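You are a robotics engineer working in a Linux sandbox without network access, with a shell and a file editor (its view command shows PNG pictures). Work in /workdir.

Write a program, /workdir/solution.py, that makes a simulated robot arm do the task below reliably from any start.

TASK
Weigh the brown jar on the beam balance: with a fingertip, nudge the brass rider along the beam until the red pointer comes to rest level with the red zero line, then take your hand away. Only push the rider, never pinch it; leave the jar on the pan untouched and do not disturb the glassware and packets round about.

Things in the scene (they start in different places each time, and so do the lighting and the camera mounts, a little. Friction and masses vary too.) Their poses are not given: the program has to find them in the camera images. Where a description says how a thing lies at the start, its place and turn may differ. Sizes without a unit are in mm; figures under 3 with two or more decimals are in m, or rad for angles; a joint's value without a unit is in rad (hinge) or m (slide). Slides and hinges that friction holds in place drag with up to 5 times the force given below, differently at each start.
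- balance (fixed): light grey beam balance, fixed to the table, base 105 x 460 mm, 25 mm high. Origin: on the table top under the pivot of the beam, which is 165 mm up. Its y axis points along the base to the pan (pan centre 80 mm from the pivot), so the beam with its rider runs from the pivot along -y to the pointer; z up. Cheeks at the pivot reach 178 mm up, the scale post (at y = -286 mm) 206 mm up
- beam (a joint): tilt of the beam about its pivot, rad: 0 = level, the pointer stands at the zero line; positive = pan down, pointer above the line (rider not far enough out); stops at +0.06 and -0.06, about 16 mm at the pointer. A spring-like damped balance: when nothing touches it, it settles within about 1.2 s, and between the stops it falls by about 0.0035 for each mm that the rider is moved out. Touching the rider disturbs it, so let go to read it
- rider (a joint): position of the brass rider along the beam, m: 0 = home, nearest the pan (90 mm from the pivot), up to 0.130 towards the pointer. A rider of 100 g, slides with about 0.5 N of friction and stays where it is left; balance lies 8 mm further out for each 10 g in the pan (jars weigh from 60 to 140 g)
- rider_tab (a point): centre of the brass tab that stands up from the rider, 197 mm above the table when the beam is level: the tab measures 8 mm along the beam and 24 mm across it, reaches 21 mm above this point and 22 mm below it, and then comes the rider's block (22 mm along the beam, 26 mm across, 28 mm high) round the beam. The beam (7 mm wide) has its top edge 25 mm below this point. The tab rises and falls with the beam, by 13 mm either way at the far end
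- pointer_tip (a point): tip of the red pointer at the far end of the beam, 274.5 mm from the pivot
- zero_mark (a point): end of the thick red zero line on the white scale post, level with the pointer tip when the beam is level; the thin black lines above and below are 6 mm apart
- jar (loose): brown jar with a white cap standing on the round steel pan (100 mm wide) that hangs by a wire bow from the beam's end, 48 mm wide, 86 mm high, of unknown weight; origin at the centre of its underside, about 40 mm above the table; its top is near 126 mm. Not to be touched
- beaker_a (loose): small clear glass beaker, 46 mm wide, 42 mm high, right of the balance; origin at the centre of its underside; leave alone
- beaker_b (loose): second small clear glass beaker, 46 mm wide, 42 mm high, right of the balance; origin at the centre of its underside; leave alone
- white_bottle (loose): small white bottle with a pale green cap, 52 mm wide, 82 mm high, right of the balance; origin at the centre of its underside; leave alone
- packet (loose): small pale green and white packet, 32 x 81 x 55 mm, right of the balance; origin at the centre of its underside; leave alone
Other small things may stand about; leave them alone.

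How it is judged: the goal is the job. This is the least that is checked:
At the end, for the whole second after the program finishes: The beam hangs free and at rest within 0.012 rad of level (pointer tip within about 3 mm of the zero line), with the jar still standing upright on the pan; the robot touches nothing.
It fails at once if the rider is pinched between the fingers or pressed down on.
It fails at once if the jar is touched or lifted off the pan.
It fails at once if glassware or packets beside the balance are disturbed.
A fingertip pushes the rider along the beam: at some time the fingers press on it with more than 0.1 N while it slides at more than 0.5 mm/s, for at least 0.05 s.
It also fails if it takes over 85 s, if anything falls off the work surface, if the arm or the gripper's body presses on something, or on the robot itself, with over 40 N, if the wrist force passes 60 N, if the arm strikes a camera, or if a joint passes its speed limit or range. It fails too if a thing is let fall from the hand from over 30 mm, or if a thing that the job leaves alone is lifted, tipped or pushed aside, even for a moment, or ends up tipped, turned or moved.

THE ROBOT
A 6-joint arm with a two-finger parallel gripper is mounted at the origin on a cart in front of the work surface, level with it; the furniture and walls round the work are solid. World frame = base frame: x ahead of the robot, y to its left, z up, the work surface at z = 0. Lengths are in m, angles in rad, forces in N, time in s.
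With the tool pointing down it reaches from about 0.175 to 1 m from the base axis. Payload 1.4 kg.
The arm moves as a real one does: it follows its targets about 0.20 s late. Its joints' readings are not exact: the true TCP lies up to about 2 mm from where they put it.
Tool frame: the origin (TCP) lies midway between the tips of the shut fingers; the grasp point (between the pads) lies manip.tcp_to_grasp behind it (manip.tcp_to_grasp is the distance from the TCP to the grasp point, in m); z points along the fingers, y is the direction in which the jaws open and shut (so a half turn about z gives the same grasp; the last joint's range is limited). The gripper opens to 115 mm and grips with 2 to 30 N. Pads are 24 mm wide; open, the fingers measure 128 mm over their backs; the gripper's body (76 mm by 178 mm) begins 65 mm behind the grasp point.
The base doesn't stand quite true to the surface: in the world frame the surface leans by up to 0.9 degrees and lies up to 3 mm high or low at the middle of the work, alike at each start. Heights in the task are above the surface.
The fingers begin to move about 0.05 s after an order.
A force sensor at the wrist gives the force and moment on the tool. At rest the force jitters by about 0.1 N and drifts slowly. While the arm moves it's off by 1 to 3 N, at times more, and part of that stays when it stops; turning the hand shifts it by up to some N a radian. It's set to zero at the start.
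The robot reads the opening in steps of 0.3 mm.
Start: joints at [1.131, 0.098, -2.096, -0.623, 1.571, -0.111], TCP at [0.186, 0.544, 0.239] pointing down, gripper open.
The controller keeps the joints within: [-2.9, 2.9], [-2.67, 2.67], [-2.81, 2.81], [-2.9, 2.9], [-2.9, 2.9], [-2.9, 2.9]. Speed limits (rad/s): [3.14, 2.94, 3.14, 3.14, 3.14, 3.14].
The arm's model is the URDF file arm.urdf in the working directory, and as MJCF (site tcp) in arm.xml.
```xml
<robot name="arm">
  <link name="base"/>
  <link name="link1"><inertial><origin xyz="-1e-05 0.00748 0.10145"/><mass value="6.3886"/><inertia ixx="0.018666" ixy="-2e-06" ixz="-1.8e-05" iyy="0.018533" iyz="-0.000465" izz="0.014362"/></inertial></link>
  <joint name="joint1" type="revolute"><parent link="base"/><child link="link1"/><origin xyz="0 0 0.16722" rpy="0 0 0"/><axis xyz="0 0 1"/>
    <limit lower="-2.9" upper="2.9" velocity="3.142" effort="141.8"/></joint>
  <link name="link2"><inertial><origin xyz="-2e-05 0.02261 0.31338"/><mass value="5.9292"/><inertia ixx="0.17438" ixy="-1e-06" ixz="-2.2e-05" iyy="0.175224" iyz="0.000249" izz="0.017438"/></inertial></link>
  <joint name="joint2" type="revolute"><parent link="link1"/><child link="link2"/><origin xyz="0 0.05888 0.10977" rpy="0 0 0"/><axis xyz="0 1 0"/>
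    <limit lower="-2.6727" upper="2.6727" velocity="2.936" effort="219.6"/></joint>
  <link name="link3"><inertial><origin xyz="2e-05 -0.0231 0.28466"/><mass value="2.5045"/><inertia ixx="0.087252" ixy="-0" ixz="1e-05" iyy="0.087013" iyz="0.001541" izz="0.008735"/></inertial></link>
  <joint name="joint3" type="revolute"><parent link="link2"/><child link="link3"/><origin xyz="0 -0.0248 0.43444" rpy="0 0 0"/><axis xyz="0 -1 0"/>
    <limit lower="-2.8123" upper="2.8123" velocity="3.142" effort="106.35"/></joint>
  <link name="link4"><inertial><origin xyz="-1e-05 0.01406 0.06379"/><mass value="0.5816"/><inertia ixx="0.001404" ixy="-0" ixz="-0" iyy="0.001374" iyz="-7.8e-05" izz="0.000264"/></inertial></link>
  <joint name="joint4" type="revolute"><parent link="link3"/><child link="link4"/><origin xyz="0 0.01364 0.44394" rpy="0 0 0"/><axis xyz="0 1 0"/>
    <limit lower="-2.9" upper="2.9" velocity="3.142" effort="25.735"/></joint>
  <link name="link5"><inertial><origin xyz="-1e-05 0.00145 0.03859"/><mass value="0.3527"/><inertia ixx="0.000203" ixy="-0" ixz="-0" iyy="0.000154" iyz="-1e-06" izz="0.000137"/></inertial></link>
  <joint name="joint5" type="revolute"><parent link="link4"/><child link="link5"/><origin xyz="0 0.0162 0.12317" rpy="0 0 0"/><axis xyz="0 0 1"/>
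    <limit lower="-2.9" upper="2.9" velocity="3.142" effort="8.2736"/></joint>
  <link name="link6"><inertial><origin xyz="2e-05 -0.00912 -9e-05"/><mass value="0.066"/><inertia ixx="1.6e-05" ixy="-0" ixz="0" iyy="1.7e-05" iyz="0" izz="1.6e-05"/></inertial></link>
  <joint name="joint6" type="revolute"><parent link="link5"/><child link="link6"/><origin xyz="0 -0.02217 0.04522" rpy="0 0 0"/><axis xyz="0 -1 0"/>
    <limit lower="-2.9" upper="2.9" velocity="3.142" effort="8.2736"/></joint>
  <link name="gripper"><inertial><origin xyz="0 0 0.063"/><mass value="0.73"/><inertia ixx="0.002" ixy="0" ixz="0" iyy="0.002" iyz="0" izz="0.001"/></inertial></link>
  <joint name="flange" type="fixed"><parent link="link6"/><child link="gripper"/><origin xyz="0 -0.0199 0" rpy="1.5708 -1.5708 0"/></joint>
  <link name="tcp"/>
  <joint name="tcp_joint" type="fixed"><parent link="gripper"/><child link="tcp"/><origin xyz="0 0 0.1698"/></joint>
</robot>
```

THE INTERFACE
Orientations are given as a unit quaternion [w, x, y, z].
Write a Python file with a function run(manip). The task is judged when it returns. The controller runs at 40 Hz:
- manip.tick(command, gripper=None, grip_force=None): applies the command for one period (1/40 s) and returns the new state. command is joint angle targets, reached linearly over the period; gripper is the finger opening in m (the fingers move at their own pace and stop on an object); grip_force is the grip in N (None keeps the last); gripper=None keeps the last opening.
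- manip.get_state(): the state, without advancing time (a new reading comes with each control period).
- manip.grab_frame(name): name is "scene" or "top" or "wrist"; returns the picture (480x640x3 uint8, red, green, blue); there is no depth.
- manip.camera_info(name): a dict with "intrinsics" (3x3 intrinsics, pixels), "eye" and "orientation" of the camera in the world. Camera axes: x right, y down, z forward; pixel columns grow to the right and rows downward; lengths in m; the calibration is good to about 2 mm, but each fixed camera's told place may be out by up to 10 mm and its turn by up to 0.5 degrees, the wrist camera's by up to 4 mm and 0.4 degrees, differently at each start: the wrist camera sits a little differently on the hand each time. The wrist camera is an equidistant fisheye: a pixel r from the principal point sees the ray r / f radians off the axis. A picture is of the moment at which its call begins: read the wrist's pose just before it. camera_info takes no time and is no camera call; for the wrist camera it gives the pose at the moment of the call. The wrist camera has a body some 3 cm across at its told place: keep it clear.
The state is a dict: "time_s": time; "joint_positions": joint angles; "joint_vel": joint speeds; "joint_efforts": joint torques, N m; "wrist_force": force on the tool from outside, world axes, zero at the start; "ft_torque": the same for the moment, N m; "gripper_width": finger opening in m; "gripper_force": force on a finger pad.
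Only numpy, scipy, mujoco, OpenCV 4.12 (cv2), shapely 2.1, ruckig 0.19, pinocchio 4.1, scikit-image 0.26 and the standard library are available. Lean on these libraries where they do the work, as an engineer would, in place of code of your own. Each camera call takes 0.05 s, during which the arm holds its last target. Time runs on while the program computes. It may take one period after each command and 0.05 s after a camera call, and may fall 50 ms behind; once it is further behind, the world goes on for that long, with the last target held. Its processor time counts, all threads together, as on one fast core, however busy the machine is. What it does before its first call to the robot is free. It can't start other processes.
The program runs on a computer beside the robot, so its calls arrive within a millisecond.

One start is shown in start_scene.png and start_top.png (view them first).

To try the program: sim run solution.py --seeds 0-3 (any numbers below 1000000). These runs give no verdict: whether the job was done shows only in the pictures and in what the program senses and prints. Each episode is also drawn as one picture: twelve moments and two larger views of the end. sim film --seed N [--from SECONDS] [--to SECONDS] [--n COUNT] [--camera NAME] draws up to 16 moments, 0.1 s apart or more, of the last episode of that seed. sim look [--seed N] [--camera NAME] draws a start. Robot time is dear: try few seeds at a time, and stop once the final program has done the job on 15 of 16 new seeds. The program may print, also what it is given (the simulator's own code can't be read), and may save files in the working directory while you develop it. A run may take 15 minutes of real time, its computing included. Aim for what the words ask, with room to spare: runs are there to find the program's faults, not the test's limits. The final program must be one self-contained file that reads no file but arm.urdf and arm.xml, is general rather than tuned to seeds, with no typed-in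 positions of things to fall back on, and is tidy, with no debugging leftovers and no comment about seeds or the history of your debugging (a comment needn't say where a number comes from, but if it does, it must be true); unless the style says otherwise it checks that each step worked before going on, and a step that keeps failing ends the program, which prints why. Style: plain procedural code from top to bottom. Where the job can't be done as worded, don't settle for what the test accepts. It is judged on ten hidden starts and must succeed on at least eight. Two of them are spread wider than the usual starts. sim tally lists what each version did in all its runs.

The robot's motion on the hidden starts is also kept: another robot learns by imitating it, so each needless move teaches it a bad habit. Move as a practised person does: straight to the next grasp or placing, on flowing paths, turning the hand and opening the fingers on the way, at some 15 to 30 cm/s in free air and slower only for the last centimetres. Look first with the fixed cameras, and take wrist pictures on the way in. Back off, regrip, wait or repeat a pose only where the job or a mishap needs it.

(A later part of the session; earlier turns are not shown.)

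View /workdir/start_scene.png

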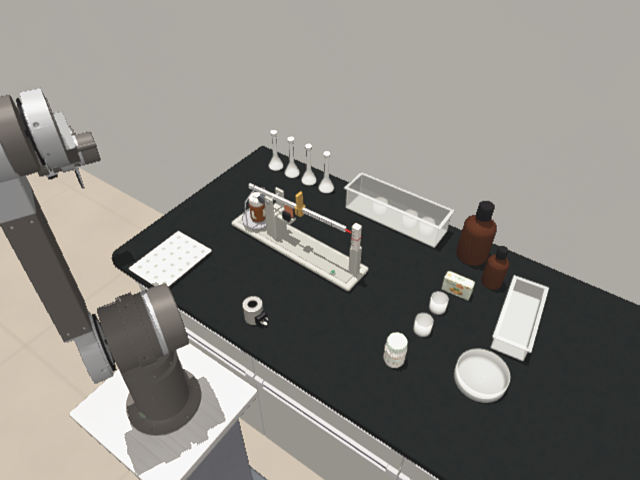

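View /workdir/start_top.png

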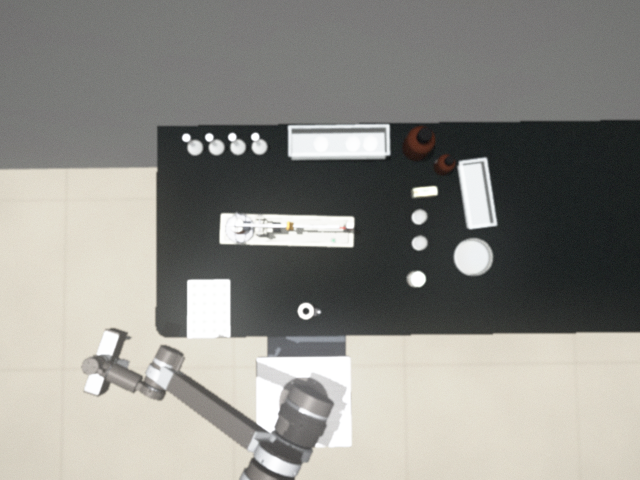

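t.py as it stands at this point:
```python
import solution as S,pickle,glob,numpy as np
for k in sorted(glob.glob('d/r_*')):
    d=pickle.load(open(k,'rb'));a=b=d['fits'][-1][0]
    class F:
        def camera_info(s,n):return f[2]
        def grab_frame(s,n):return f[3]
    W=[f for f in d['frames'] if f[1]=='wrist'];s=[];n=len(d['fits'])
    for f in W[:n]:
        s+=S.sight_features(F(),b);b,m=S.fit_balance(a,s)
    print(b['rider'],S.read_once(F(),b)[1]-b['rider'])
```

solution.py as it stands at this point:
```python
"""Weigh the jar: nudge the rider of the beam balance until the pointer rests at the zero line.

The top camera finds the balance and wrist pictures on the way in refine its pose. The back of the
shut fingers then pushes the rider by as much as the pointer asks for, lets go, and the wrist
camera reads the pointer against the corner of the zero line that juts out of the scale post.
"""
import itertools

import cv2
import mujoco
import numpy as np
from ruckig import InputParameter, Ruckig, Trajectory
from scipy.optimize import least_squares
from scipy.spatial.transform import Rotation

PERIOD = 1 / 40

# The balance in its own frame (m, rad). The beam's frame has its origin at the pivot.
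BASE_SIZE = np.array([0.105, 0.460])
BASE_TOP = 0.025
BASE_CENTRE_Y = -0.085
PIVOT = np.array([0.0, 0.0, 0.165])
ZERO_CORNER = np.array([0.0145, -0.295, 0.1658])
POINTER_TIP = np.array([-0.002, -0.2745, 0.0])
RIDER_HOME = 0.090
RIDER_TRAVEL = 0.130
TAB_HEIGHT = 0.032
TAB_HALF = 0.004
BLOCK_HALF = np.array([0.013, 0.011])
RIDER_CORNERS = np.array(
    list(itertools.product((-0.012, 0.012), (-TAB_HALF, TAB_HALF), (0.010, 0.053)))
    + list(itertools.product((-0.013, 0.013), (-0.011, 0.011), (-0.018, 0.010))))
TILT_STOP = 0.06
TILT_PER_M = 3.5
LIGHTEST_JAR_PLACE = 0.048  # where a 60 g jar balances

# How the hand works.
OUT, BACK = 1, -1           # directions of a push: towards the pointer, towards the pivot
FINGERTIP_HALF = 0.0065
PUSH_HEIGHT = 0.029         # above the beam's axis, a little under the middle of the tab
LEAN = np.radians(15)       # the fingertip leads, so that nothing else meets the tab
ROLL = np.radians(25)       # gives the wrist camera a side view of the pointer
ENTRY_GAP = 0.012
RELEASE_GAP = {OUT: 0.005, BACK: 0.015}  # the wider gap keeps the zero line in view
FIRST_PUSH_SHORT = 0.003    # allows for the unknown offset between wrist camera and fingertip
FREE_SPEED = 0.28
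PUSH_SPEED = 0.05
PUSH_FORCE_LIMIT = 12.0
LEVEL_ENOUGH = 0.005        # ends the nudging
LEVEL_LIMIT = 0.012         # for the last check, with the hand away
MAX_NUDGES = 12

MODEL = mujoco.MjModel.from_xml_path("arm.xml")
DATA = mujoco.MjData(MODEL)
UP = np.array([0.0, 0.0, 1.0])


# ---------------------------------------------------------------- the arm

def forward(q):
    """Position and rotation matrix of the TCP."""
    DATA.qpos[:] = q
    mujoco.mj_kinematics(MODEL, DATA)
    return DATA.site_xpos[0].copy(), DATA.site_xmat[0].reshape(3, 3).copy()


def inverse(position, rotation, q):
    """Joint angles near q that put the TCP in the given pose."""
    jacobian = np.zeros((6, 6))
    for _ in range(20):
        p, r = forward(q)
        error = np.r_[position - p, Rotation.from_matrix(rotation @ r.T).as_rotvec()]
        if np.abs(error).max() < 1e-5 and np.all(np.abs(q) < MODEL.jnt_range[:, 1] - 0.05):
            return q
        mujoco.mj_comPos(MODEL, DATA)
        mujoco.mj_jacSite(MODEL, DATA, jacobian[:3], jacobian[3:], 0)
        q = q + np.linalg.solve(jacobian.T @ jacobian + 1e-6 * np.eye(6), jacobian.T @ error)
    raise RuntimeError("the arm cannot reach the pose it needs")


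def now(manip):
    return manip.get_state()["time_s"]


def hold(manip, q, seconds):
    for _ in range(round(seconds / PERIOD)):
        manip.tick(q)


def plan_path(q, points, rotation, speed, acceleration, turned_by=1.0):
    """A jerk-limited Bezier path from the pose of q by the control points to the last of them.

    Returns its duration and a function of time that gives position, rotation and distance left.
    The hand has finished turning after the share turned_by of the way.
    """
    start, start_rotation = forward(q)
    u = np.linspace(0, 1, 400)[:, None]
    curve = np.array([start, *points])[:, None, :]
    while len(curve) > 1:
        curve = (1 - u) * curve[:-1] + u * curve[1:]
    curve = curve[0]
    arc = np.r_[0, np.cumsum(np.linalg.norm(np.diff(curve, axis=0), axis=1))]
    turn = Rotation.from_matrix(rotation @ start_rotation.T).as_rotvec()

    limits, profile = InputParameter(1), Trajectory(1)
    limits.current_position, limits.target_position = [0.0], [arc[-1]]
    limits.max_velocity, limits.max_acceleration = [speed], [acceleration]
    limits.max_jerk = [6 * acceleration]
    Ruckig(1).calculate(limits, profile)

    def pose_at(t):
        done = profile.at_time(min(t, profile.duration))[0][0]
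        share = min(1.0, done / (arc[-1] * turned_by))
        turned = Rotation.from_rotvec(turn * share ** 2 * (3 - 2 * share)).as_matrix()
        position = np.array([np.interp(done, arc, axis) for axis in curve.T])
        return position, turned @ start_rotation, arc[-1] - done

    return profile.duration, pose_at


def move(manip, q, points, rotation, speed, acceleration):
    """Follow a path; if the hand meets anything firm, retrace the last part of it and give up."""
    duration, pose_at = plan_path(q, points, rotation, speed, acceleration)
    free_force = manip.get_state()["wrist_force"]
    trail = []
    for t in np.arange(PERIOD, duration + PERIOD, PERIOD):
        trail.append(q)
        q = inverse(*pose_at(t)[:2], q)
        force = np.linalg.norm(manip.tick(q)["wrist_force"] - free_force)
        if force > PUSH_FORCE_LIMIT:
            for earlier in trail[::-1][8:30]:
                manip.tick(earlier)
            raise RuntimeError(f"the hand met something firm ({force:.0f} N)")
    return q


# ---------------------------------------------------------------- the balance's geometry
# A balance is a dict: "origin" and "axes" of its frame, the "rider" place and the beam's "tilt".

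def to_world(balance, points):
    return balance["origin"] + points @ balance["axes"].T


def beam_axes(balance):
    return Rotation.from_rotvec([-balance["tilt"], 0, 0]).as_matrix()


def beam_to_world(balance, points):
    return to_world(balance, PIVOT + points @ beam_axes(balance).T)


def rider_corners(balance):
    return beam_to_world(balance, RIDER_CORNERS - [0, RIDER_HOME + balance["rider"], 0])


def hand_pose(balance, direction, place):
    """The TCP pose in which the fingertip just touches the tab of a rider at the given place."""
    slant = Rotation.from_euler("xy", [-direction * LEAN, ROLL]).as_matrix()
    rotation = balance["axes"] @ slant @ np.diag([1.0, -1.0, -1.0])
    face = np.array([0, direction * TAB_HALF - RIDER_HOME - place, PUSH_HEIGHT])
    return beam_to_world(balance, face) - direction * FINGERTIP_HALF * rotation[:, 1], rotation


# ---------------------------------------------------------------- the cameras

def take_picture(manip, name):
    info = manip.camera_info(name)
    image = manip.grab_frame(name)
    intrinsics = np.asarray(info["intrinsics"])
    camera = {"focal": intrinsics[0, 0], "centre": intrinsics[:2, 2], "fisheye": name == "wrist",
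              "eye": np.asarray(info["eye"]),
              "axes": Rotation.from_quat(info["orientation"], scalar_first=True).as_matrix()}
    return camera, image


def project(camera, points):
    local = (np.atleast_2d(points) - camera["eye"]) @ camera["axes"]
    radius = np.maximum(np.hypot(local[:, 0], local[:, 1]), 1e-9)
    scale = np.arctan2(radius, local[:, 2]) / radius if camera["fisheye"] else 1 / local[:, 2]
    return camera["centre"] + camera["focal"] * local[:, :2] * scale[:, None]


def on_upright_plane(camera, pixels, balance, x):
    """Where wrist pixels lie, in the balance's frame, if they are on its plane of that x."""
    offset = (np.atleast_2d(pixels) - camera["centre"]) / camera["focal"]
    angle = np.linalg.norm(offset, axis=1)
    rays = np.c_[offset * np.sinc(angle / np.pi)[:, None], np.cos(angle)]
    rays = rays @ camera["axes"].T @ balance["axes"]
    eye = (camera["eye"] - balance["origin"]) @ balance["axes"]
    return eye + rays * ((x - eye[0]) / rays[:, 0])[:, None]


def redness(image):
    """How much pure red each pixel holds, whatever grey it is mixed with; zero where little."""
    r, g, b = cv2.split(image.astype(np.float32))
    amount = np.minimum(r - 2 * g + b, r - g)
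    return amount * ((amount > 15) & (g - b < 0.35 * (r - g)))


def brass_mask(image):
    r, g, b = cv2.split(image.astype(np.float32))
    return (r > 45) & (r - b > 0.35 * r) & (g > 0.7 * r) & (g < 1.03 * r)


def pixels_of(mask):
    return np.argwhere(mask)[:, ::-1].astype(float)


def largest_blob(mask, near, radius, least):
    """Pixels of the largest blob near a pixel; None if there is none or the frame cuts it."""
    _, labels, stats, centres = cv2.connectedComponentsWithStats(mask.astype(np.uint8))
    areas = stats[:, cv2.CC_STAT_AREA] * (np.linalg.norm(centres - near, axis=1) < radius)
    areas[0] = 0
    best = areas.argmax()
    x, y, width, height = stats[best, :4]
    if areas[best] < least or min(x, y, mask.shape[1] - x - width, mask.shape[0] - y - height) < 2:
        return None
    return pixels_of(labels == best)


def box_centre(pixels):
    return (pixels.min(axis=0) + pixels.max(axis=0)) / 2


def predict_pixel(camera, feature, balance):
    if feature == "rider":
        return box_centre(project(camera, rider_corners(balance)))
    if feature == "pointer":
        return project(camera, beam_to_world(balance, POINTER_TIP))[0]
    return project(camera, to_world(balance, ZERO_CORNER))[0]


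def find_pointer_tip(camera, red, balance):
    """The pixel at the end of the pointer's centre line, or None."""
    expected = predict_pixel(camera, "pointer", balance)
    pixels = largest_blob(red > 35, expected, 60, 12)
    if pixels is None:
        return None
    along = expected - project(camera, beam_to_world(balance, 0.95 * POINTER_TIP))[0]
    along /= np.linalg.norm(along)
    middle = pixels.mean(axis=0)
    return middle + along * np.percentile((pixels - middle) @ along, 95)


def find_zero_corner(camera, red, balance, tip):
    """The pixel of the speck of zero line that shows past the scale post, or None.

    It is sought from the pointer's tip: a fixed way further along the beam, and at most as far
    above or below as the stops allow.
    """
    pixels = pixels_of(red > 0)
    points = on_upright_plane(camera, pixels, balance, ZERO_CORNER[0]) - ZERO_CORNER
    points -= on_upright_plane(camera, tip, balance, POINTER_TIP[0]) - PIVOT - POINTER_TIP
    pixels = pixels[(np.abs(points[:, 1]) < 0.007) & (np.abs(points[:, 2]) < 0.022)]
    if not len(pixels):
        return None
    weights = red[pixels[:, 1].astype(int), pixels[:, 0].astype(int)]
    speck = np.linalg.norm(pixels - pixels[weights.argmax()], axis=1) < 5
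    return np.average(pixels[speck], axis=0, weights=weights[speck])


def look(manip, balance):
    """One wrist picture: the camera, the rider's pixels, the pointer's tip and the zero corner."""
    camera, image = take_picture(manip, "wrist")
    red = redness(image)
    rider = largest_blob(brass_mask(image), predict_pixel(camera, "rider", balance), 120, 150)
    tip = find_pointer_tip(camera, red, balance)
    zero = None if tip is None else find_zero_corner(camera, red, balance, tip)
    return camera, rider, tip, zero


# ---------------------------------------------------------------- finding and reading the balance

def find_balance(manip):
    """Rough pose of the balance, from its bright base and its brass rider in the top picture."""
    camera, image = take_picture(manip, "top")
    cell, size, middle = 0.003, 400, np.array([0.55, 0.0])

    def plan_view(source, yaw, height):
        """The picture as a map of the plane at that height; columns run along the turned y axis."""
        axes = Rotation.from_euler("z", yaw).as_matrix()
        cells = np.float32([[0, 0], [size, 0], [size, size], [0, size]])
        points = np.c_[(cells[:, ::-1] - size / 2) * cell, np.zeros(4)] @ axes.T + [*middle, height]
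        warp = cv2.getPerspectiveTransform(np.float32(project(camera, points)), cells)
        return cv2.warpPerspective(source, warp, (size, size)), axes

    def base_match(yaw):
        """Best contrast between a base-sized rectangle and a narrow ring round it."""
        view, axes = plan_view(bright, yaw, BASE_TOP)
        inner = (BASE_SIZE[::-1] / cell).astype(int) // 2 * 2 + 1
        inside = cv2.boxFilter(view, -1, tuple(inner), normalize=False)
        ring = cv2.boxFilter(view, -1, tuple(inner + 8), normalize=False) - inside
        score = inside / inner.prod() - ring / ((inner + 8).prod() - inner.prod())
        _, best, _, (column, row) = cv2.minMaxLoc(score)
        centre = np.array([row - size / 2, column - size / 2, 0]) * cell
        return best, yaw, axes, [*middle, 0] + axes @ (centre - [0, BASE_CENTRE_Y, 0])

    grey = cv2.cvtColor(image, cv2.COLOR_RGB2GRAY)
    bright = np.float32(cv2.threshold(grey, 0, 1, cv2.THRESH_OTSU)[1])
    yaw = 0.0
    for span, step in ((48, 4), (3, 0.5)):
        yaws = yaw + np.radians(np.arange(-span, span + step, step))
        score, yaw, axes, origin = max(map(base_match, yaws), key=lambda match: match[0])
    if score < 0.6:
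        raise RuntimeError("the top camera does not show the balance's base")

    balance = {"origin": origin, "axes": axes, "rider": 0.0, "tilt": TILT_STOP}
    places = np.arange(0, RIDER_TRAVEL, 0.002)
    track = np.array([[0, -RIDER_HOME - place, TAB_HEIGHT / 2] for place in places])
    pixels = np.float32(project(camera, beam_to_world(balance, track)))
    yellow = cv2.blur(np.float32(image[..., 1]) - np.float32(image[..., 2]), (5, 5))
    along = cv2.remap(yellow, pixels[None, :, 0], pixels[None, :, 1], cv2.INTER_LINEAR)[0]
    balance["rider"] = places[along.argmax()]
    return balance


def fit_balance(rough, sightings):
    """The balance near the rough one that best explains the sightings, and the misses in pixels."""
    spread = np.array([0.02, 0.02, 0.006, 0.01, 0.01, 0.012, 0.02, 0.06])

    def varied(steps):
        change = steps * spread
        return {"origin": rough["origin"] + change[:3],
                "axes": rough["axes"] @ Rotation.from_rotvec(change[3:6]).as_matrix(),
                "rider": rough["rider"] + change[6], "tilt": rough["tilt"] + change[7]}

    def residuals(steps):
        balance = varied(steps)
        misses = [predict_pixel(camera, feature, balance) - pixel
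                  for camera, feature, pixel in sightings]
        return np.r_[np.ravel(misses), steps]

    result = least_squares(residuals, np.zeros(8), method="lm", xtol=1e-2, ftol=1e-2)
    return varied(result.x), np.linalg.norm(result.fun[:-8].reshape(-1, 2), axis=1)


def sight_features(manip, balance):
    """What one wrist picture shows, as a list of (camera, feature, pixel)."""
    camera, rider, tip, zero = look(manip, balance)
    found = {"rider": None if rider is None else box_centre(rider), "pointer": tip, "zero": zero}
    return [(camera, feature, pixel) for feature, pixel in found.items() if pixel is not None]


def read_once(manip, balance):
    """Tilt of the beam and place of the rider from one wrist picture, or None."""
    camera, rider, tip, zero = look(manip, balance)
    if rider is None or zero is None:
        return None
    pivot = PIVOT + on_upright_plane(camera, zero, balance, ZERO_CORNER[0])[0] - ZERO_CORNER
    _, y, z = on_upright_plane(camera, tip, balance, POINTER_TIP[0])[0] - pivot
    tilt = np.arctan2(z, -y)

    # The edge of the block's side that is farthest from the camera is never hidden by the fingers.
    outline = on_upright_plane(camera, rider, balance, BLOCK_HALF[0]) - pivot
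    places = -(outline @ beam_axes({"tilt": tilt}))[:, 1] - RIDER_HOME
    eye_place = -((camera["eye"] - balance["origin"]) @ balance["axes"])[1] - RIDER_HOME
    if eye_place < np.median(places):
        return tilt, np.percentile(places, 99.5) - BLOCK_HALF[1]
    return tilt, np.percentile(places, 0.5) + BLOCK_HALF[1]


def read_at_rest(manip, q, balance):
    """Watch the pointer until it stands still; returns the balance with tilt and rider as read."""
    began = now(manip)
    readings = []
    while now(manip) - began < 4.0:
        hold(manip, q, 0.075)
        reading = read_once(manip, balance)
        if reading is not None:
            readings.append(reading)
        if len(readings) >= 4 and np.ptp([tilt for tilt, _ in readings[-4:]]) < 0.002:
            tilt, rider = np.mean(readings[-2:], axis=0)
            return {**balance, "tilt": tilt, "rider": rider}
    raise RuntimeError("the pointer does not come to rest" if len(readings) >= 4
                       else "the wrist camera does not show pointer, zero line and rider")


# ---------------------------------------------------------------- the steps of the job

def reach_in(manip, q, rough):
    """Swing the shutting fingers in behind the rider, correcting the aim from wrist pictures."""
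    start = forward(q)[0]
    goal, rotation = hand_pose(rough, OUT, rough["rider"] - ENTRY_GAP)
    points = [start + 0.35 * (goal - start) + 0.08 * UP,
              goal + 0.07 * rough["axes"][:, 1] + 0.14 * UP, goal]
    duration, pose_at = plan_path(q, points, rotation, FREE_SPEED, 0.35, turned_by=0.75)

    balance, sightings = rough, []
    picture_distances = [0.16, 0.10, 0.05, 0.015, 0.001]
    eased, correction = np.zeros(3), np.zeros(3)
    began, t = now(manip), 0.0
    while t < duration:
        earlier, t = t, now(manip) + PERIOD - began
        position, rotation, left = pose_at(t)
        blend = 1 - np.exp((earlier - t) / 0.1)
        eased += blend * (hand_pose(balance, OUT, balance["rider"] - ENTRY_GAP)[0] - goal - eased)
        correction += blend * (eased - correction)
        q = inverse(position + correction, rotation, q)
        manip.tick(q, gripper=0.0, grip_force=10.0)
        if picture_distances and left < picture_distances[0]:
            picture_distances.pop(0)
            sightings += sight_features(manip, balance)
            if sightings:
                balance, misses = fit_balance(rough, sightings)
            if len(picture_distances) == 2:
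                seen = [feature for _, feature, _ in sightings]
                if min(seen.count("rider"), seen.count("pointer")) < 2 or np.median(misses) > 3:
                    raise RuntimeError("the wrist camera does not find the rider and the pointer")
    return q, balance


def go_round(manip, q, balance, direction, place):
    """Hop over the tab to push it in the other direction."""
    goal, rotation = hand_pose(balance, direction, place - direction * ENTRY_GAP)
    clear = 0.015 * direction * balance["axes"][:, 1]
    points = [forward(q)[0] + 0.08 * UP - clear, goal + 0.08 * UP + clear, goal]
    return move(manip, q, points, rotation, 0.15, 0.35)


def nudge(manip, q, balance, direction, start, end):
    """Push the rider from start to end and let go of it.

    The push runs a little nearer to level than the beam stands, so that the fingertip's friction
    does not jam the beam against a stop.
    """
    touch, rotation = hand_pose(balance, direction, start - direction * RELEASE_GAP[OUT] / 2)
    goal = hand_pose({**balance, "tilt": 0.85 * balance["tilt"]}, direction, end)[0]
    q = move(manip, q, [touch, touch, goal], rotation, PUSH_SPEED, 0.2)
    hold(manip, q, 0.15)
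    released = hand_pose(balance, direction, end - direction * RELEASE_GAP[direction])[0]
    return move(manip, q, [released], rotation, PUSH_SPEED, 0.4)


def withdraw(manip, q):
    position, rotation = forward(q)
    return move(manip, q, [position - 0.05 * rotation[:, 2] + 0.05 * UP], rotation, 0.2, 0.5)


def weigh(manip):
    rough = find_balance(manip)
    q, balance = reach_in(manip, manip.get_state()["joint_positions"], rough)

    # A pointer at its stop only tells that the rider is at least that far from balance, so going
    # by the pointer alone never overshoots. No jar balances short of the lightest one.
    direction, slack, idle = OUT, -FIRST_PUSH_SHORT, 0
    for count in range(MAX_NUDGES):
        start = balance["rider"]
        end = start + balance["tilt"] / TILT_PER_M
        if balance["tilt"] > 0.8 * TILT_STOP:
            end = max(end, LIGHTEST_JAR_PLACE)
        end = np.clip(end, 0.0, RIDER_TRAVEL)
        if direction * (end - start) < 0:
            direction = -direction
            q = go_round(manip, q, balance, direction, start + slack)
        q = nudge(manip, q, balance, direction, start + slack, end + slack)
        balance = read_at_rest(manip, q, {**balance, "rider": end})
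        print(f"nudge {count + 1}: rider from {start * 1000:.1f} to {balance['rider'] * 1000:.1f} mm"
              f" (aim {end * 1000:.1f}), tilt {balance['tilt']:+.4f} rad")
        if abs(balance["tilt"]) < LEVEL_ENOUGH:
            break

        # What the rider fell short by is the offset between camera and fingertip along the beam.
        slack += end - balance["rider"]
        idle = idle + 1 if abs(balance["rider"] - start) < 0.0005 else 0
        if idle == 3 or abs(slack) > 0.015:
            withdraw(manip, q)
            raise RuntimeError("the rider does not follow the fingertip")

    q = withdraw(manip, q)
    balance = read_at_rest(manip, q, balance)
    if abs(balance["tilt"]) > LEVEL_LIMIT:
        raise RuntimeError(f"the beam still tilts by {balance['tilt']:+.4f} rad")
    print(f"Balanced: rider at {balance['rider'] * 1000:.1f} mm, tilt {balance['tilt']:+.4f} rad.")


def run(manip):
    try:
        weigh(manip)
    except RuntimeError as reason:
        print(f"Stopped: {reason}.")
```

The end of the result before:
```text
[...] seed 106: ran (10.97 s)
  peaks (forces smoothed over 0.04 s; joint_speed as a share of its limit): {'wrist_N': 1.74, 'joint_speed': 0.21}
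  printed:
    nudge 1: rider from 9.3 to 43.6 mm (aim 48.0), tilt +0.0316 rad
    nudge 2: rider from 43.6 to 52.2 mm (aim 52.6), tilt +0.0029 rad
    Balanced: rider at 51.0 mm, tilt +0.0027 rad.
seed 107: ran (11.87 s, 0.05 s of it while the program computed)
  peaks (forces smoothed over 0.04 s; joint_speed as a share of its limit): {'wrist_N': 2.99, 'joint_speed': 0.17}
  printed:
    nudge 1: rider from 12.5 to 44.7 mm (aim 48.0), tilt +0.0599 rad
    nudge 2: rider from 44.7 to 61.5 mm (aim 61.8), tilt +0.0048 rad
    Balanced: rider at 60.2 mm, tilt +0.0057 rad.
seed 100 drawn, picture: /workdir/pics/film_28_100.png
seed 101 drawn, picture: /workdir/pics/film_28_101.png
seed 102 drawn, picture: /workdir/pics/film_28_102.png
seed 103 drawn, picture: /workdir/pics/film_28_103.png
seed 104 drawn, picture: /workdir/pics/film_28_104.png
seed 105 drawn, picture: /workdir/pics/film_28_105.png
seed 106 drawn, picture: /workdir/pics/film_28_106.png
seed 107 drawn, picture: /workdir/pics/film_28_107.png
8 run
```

```bash
cd /workdir; python - <<'E'
s=open('solution.py').read()
def rep(a,b):
    global s
    assert s.count(a)==1,a
    s=s.replace(a,b)
rep('TILT_PER_M = 3.5\n','TILT_PER_M = 3.3            # as the wrist camera reads it\n')
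rep('0.003, 400, np.array([0.55, 0.0])','0.003, 460, camera["eye"][:2]')
rep('''            if len(picture_distances) == 2:
                seen = [feature for _, feature, _ in sightings]
                if min(seen.count("rider"), seen.count("pointer")) < 2 or np.median(misses) > 3:
                    raise RuntimeError("the wrist camera does not find the rider and the pointer")
''','''            seen = {feature for _, feature, _ in sightings}
            if len(picture_distances) <= 2 and ("rider" not in seen or np.median(misses) > 3):
                raise RuntimeError("the wrist camera does not find the rider where it should be")
    if "pointer" not in seen:
        raise RuntimeError("the wrist camera does not find the pointer")
''')
rep('''        print(f"nudge {count + 1}: rider from {start * 1000:.1f} to {balance['rider'] * 1000:.1f} mm"
              f" (aim {end * 1000:.1f}), tilt {balance['tilt']:+.4f} rad")
''','''        print(f"Nudge {count + 1}: rider at {balance['rider'] * 1000:.1f} mm,"
              f" tilt {balance['tilt']:+.4f} rad.")
''')
rep('def plan_view(source, yaw, height):','def plan_view(source, yaw):')
rep('"""The picture as a map of the plane at that height; columns run along the turned y axis."""','"""The picture as a map of the base\'s top plane; columns run along the turned y axis."""')
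rep('''        points = np.c_[(cells[:, ::-1] - size / 2) * cell, np.zeros(4)] @ axes.T + [*middle, height]
''','''        points = np.c_[(cells[:, ::-1] - size / 2) * cell, np.zeros(4)] @ axes.T
        points += [*middle, BASE_TOP]
''')
rep('plan_view(bright, yaw, BASE_TOP)','plan_view(bright, yaw)')
rep('''so going
    # by the pointer alone never overshoots. No jar''','''so going
    # by the pointer closes in from one side. No jar''')
open('solution.py','w').write(s)
E
cat > t.py <<'E'
import pickle,glob,numpy as np,time,cv2,itertools,types
np.set_printoptions(precision=3,suppress=True,linewidth=150)
S=types.ModuleType('S');exec(open('solution.py').read().replace('    if score < 0.6','    print(round(score,2),end=" ")\n    if score < 0.6'),S.__dict__)
class F:
    def __init__(s,d,g=1):s.d=d;s.g=g
    def camera_info(s,n):return s.d[n][0]
    def grab_frame(s,n):return np.clip(s.d[n][1]*float(s.g),0,255).astype(np.uint8)
for f in sorted(glob.glob('d/s_*')):
    d=pickle.load(open(f,'rb'))
    for g in (1,.5,1.4):
        b=S.find_balance(F(d,g));print(b['origin'][:2],round(np.degrees(np.arctan2(b['axes'][1,0],b['axes'][0,0])),1),b['rider'].round(3),end=' | ')
    print()
q0=d['state']['joint_positions'];p,R=S.forward(q0);c,_=S.take_picture(F(d),'wrist');ce=R.T@(c['eye']-p);cR=R.T@c['axes']
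body=np.array(list(itertools.product(np.linspace(-.038,.038,5),np.linspace(-.089,.089,9),[-.0765]))+[[0,0,0]])
for x,y,yaw,s in itertools.product((.43,.75),(-.08,.33),(-30,30),(0,)):
    b=dict(origin=np.array([x,y,0]),axes=S.Rotation.from_euler('z',yaw,degrees=True).as_matrix(),rider=s,tilt=.06)
    g,r=S.hand_pose(b,1,s-.012);T,f=S.plan_path(q0,[p+.35*(g-p)+.08*S.UP,g+.07*b['axes'][:,1]+.14*S.UP,g],r,.28,.35,.75)
    q=q0;v=0;low=1;px=[];D=[.16,.1,.05,.015,.001]
    for t in np.arange(0,T+.025,.025):
        P,Rr,left=f(t);qn=S.inverse(P,Rr,q);v=max(v,abs(qn-q).max()*40);q=qn
        L=(P+body@Rr.T-b['origin'])@b['axes'];m=(abs(L[:,0])<.07)&(L[:,1]>-.03)&(L[:,1]<.15)
        if m.any():low=min(low,L[m,2].min())
        if D and left<D[0]:
            D.pop(0);P,Rr,_=f(t-.2);px.append(S.predict_pixel({**c,'eye':P+Rr@ce,'axes':Rr@cR},'pointer',b).astype(int).tolist())
    for dr in (1,-1):q=S.inverse(*S.hand_pose(b,dr,.12),q)
    print(x,y,yaw,round(T,1),'qv',round(v,2),'low',round(low,3),px,q)
E
python t.py
```

```text
0.81 [0.545 0.051] 13.0 0.03 | 0.81 [0.545 0.051] 13.0 0.03 | 0.79 [0.545 0.051] 13.0 0.03 | 
0.79 [0.596 0.031] -14.5 0.024 | 0.8 [0.596 0.031] -14.5 0.022 | 0.77 [0.596 0.031] -14.5 0.026 | 
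0.77 [ 0.587 -0.01 ] 2.5 0.018 | 0.77 [ 0.587 -0.01 ] 2.5 0.018 | 0.76 [ 0.587 -0.01 ] 2.5 0.018 | 
0.83 [0.581 0.167] -12.0 0.01 | 0.83 [0.581 0.167] -12.0 0.01 | 0.77 [0.581 0.167] -12.0 0.016 | 
0.86 [0.581 0.031] -12.5 0.03 | 0.86 [0.581 0.031] -12.5 0.03 | 0.78 [0.581 0.031] -12.5 0.03 | 
0.84 [0.541 0.042] -6.5 0.016 | 0.84 [0.541 0.042] -6.5 0.016 | 0.75 [0.541 0.042] -6.5 0.014 | 
0.81 [0.664 0.04 ] -3.5 0.024 | 0.8 [0.664 0.04 ] -3.5 0.024 | 0.68 [0.664 0.04 ] -3.5 0.024 | 
0.87 [0.525 0.226] -7.5 0.006 | 0.87 [0.525 0.226] -7.5 0.006 | 0.77 [0.525 0.226] -7.5 0.006 | 
0.43 -0.08 -30 3.7 qv 0.75 low 0.227 [[648, 98], [624, 131], [602, 174], [592, 216], [596, 240]] [-0.898 -0.026 -2.168 -0.075  1.662 -0.34 ]
0.43 -0.08 30 3.7 qv 0.66 low 0.227 [[617, 203], [603, 203], [593, 208], [590, 224], [596, 240]] [-0.495  0.366 -1.715 -0.05   1.357 -0.91 ]
0.43 0.33 -30 2.4 qv 1.58 low 0.227 [[621, 228], [602, 148], [585, 170], [587, 214], [596, 241]] [-0.036 -0.399 -2.547 -0.31   2.004  0.487]
0.43 0.33 30 2.5 qv 0.94 low 0.227 [[630, 221], [605, 181], [588, 192], [588, 219], [596, 241]] [ 0.112  0.281 -1.816 -0.027  1.645 -0.372]
0.75 -0.08 -30 4.2 qv 0.57 low 0.227 [[643, 53], [622, 106], [603, 163], [593, 210], [596, 241]] [-0.564  0.53  -1.48   0.007  1.815 -0.038]
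0.75 -0.08 30 4.3 qv 0.48 low 0.227 [[637, 170], [620, 180], [602, 197], [593, 221], [596, 240]] [-0.341  1.204 -0.285  0.568  1.427 -0.771]
0.75 0.33 -30 3.3 qv 0.95 low 0.227 [[609, 33], [594, 86], [587, 156], [588, 209], [596, 241]] [-0.019  0.367 -1.797 -0.335  2.008  0.505]
0.75 0.33 30 3.4 qv 0.66 low 0.227 [[645, 123], [620, 147], [600, 182], [592, 219], [596, 241]] [ 0.075  1.052 -0.566  0.455  1.627 -0.404]
```

```bash
cd /workdir; sed -i 's/if score < 0.6:/if score < 0.5:/' solution.py; awk 'length>100' solution.py; sim run solution.py --seeds 200-207 | grep -v -e drawn -e printed
```

```text
seed 200: ran (13.27 s, 0.1 s of it while the program computed)
  peaks (forces smoothed over 0.04 s; joint_speed as a share of its limit): {'wrist_N': 2.97, 'joint_speed': 0.19}
    Nudge 1: rider at 43.0 mm, tilt +0.0580 rad.
    Nudge 2: rider at 60.2 mm, tilt +0.0201 rad.
    Nudge 3: rider at 65.7 mm, tilt +0.0021 rad.
    Balanced: rider at 64.4 mm, tilt +0.0015 rad.
seed 201: ran (15.57 s, 0.07 s of it while the program computed)
  peaks (forces smoothed over 0.04 s; joint_speed as a share of its limit): {'wrist_N': 2.83, 'joint_speed': 0.17}
    Nudge 1: rider at 43.7 mm, tilt +0.0608 rad.
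    Nudge 2: rider at 62.1 mm, tilt +0.0602 rad.
    Nudge 3: rider at 80.2 mm, tilt +0.0056 rad.
    Nudge 4: rider at 82.0 mm, tilt +0.0001 rad.
    Balanced: rider at 81.7 mm, tilt -0.0014 rad.
seed 202: ran (15.78 s, 0.08 s of it while the program computed)
  peaks (forces smoothed over 0.04 s; joint_speed as a share of its limit): {'wrist_N': 1.43, 'joint_speed': 0.2}
    Nudge 1: rider at 41.5 mm, tilt +0.0608 rad.
    Nudge 2: rider at 59.6 mm, tilt +0.0595 rad.
    Nudge 3: rider at 77.7 mm, tilt +0.0587 rad.
    Nudge 4: rider at 95.6 mm, tilt +0.0008 rad.
    Balanced: rider at 95.4 mm, tilt -0.0020 rad.
seed 203: ran (10.71 s, 0.08 s of it while the program computed)
  peaks (forces smoothed over 0.04 s; joint_speed as a share of its limit): {'wrist_N': 1.19, 'joint_speed': 0.23}
    Nudge 1: rider at 45.2 mm, tilt +0.0443 rad.
    Nudge 2: rider at 58.2 mm, tilt -0.0004 rad.
    Balanced: rider at 57.2 mm, tilt -0.0017 rad.
seed 204: ran (11.66 s, 0.06 s of it while the program computed)
  peaks (forces smoothed over 0.04 s; joint_speed as a share of its limit): {'wrist_N': 2.2, 'joint_speed': 0.22}
    Nudge 1: rider at 42.5 mm, tilt +0.0331 rad.
    Nudge 2: rider at 52.5 mm, tilt -0.0004 rad.
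    Balanced: rider at 52.0 mm, tilt +0.0001 rad.
seed 205: ran (15.73 s, 0.08 s of it while the program computed)
  peaks (forces smoothed over 0.04 s; joint_speed as a share of its limit): {'wrist_N': 2.74, 'joint_speed': 0.18}
    Nudge 1: rider at 41.8 mm, tilt +0.0609 rad.
    Nudge 2: rider at 60.1 mm, tilt +0.0611 rad.
    Nudge 3: rider at 78.5 mm, tilt +0.0233 rad.
    Nudge 4: rider at 85.4 mm, tilt +0.0022 rad.
    Balanced: rider at 84.5 mm, tilt +0.0018 rad.
seed 206: ran (17.22 s, 0.05 s of it while the program computed)
  peaks (forces smoothed over 0.04 s; joint_speed as a share of its limit): {'wrist_N': 1.53, 'joint_speed': 0.17}
    Nudge 1: rider at 44.3 mm, tilt +0.0572 rad.
    Nudge 2: rider at 61.3 mm, tilt +0.0569 rad.
    Nudge 3: rider at 78.4 mm, tilt +0.0563 rad.
    Nudge 4: rider at 95.0 mm, tilt +0.0427 rad.
    Nudge 5: rider at 107.3 mm, tilt +0.0026 rad.
    Balanced: rider at 106.3 mm, tilt -0.0002 rad.
seed 207: ran (15.23 s, 0.08 s of it while the program computed)
  peaks (forces smoothed over 0.04 s; joint_speed as a share of its limit): {'wrist_N': 2.36, 'joint_speed': 0.17}
    Nudge 1: rider at 41.9 mm, tilt +0.0588 rad.
    Nudge 2: rider at 60.0 mm, tilt +0.0570 rad.
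    Nudge 3: rider at 77.0 mm, tilt +0.0227 rad.
    Nudge 4: rider at 83.9 mm, tilt +0.0004 rad.
    Balanced: rider at 83.1 mm, tilt +0.0002 rad.
8 run
```

```bash
cd /workdir; sim run solution.py --seeds 208-215 | grep -v -e drawn -e printed; sim tally | tail -3; ls pics | tail -30
```

```text
seed 208: ran (17.69 s, 0.07 s of it while the program computed)
  peaks (forces smoothed over 0.04 s; joint_speed as a share of its limit): {'wrist_N': 3.19, 'joint_speed': 0.17}
    Nudge 1: rider at 45.1 mm, tilt +0.0596 rad.
    Nudge 2: rider at 62.9 mm, tilt +0.0598 rad.
    Nudge 3: rider at 80.8 mm, tilt +0.0605 rad.
    Nudge 4: rider at 99.3 mm, tilt +0.0131 rad.
    Nudge 5: rider at 103.0 mm, tilt +0.0009 rad.
    Balanced: rider at 102.4 mm, tilt -0.0009 rad.
seed 209: ran (16.88 s, 0.08 s of it while the program computed)
  peaks (forces smoothed over 0.04 s; joint_speed as a share of its limit): {'wrist_N': 1.59, 'joint_speed': 0.22}
    Nudge 1: rider at 42.3 mm, tilt +0.0609 rad.
    Nudge 2: rider at 60.6 mm, tilt +0.0600 rad.
    Nudge 3: rider at 78.6 mm, tilt +0.0612 rad.
    Nudge 4: rider at 97.1 mm, tilt +0.0273 rad.
    Nudge 5: rider at 105.3 mm, tilt +0.0016 rad.
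    Balanced: rider at 104.8 mm, tilt +0.0003 rad.
seed 210: ran (17.62 s, 0.07 s of it while the program computed)
  peaks (forces smoothed over 0.04 s; joint_speed as a share of its limit): {'wrist_N': 1.74, 'joint_speed': 0.17}
    Nudge 1: rider at 46.3 mm, tilt +0.0582 rad.
    Nudge 2: rider at 63.0 mm, tilt +0.0591 rad.
    Nudge 3: rider at 80.8 mm, tilt +0.0585 rad.
    Nudge 4: rider at 98.8 mm, tilt +0.0268 rad.
    Nudge 5: rider at 106.4 mm, tilt +0.0026 rad.
    Balanced: rider at 105.2 mm, tilt +0.0029 rad.
seed 211: ran (11.02 s, 0.07 s of it while the program computed)
  peaks (forces smoothed over 0.04 s; joint_speed as a share of its limit): {'wrist_N': 3.62, 'joint_speed': 0.18}
    Nudge 1: rider at 43.9 mm, tilt +0.0499 rad.
    Nudge 2: rider at 58.8 mm, tilt +0.0009 rad.
    Balanced: rider at 57.5 mm, tilt +0.0021 rad.
seed 212: ran (17.28 s, 0.06 s of it while the program computed)
  peaks (forces smoothed over 0.04 s; joint_speed as a share of its limit): {'wrist_N': 0.99, 'joint_speed': 0.19}
    Nudge 1: rider at 41.8 mm, tilt +0.0587 rad.
    Nudge 2: rider at 59.4 mm, tilt +0.0573 rad.
    Nudge 3: rider at 76.6 mm, tilt +0.0581 rad.
    Nudge 4: rider at 94.0 mm, tilt +0.0513 rad.
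    Nudge 5: rider at 109.3 mm, tilt +0.0007 rad.
    Balanced: rider at 109.2 mm, tilt +0.0003 rad.
seed 213: ran (15.75 s, 0.07 s of it while the program computed)
  peaks (forces smoothed over 0.04 s; joint_speed as a share of its limit): {'wrist_N': 2.87, 'joint_speed': 0.17}
    Nudge 1: rider at 44.1 mm, tilt +0.0590 rad.
    Nudge 2: rider at 61.9 mm, tilt +0.0599 rad.
    Nudge 3: rider at 79.4 mm, tilt +0.0584 rad.
    Nudge 4: rider at 97.2 mm, tilt -0.0002 rad.
    Balanced: rider at 96.4 mm, tilt -0.0004 rad.
seed 214: ran (11.37 s, 0.07 s of it while the program computed)
  peaks (forces smoothed over 0.04 s; joint_speed as a share of its limit): {'wrist_N': 2.55, 'joint_speed': 0.18}
    Nudge 1: rider at 45.3 mm, tilt +0.0531 rad.
    Nudge 2: rider at 61.1 mm, tilt +0.0001 rad.
    Balanced: rider at 61.2 mm, tilt -0.0012 rad.
seed 215: ran (11.58 s, 0.06 s of it while the program computed)
  peaks (forces smoothed over 0.04 s; joint_speed as a share of its limit): {'wrist_N': 2.51, 'joint_speed': 0.18}
    Nudge 1: rider at 44.2 mm, tilt +0.0582 rad.
    Nudge 2: rider at 62.0 mm, tilt +0.0002 rad.
    Balanced: rider at 62.2 mm, tilt -0.0011 rad.
8 run
version 6, dev.py: 1 runs, on seeds 0; peak wrist force 3 N, highest fall 0 mm, largest shift of a thing to be left alone 0 mm
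version 7, solution.py: 8 runs, on seeds 100-107; peak wrist force 3 N, highest fall 0 mm, largest shift of a thing to be left alone 0 mm
version 8, solution.py as it stands: 16 runs, on seeds 200-215; peak wrist force 4 N, highest fall 0 mm, largest shift of a thing to be left alone 0 mm
film_19_0.png
film_19_6.png
film_20_0.png
film_28_100.png
film_28_101.png
film_28_102.png
film_28_103.png
film_28_104.png
film_28_105.png
film_28_106.png
film_28_107.png
film_36_200.png
film_36_201.png
film_36_202.png
film_36_203.png
film_36_204.png
film_36_205.png
film_36_206.png
film_36_207.png
film_44_208.png
film_44_209.png
film_44_210.png
film_44_211.png
film_44_212.png
film_44_213.png
film_44_214.png
film_44_215.png
film_9_2.png
look_1.png
part_0_0.png
```

```bash
cd /workdir; python - <<'E'
import cv2,glob,numpy as np,solution as S
T=[]
for f in sorted(glob.glob('pics/film_*_2??.png')):
    im=cv2.imread(f);w=im[675:,:600];m=S.redness(w[...,::-1])>35;m[:,:330]=0
    n,l,s,c=cv2.connectedComponentsWithStats(m.astype(np.uint8));x,y=c[1+s[1:,4].argmax()].astype(int)
    w=cv2.copyMakeBorder(w,60,60,60,60,0);t=cv2.resize(w[y+25:y+85,x+25:x+105],None,fx=6,fy=6,interpolation=cv2.INTER_CUBIC);cv2.putText(t,f[-7:-4],(5,25),0,.8,(0,255,255),2);T.append(t)
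cv2.imwrite('z.png',np.vstack([np.hstack(T[i:i+4]) for i in range(0,16,4)]))
E
```

View /workdir/z.png

View /workdir/pics/film_44_212.png

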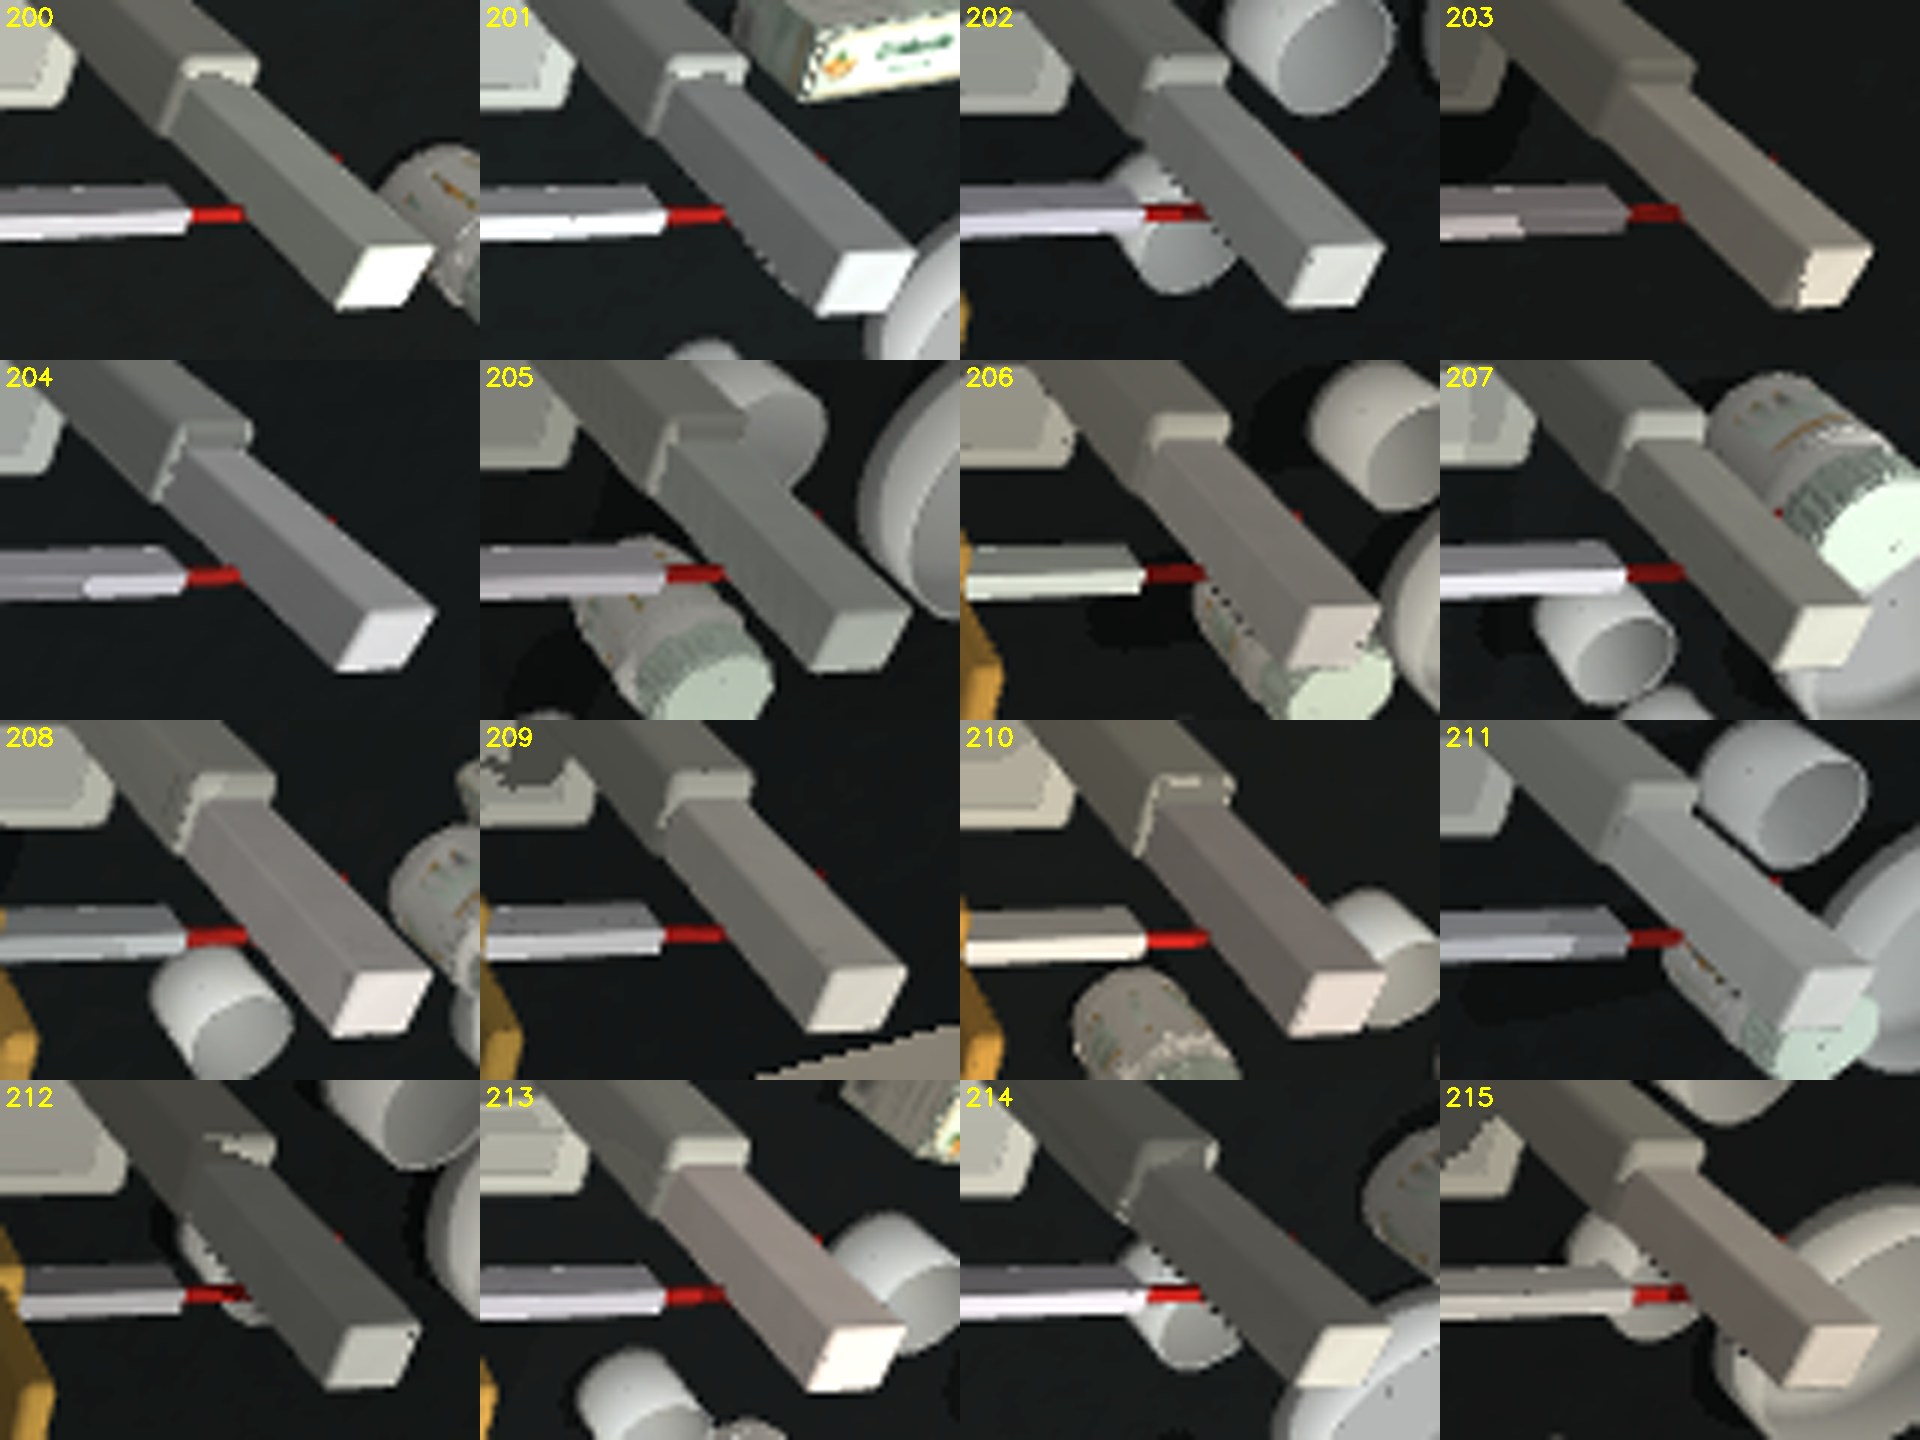

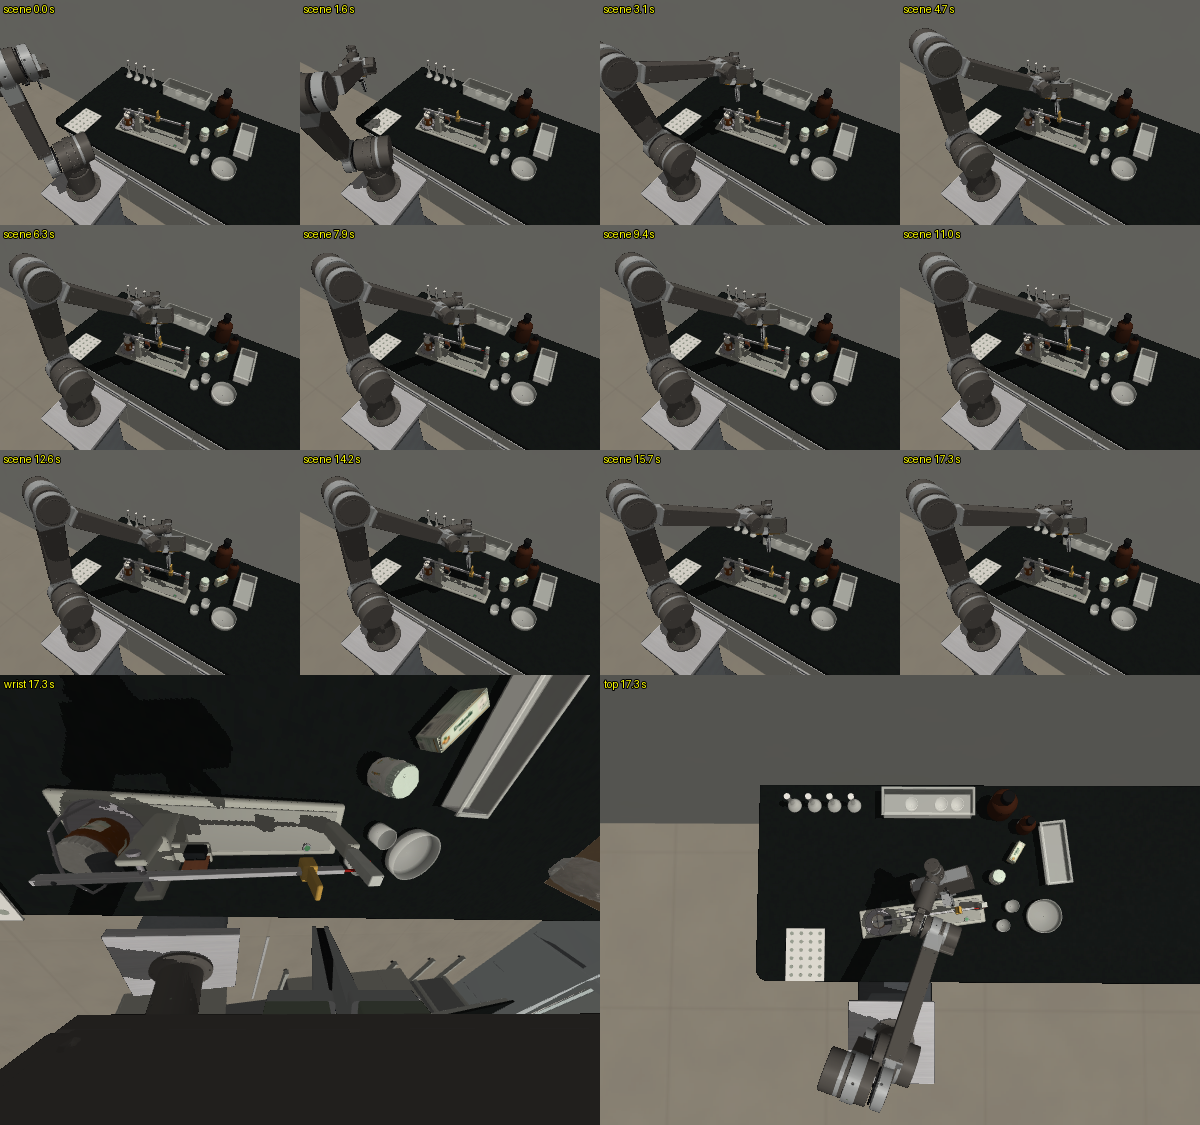

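```bash
cd /workdir; rm -rf d old __pycache__ an.py cal.py dev.py fits.py lib.py probe0.py probe1.py rec.py t.py w.png z.png; ls; sim tally | tail -1
```

```text
arm.urdf
arm.xml
pics
solution.py
start_scene.png
start_top.png
version 8, solution.py as it stands: 16 runs, on seeds 200-215; peak wrist force 4 N, highest fall 0 mm, largest shift of a thing to be left alone 0 mm
```

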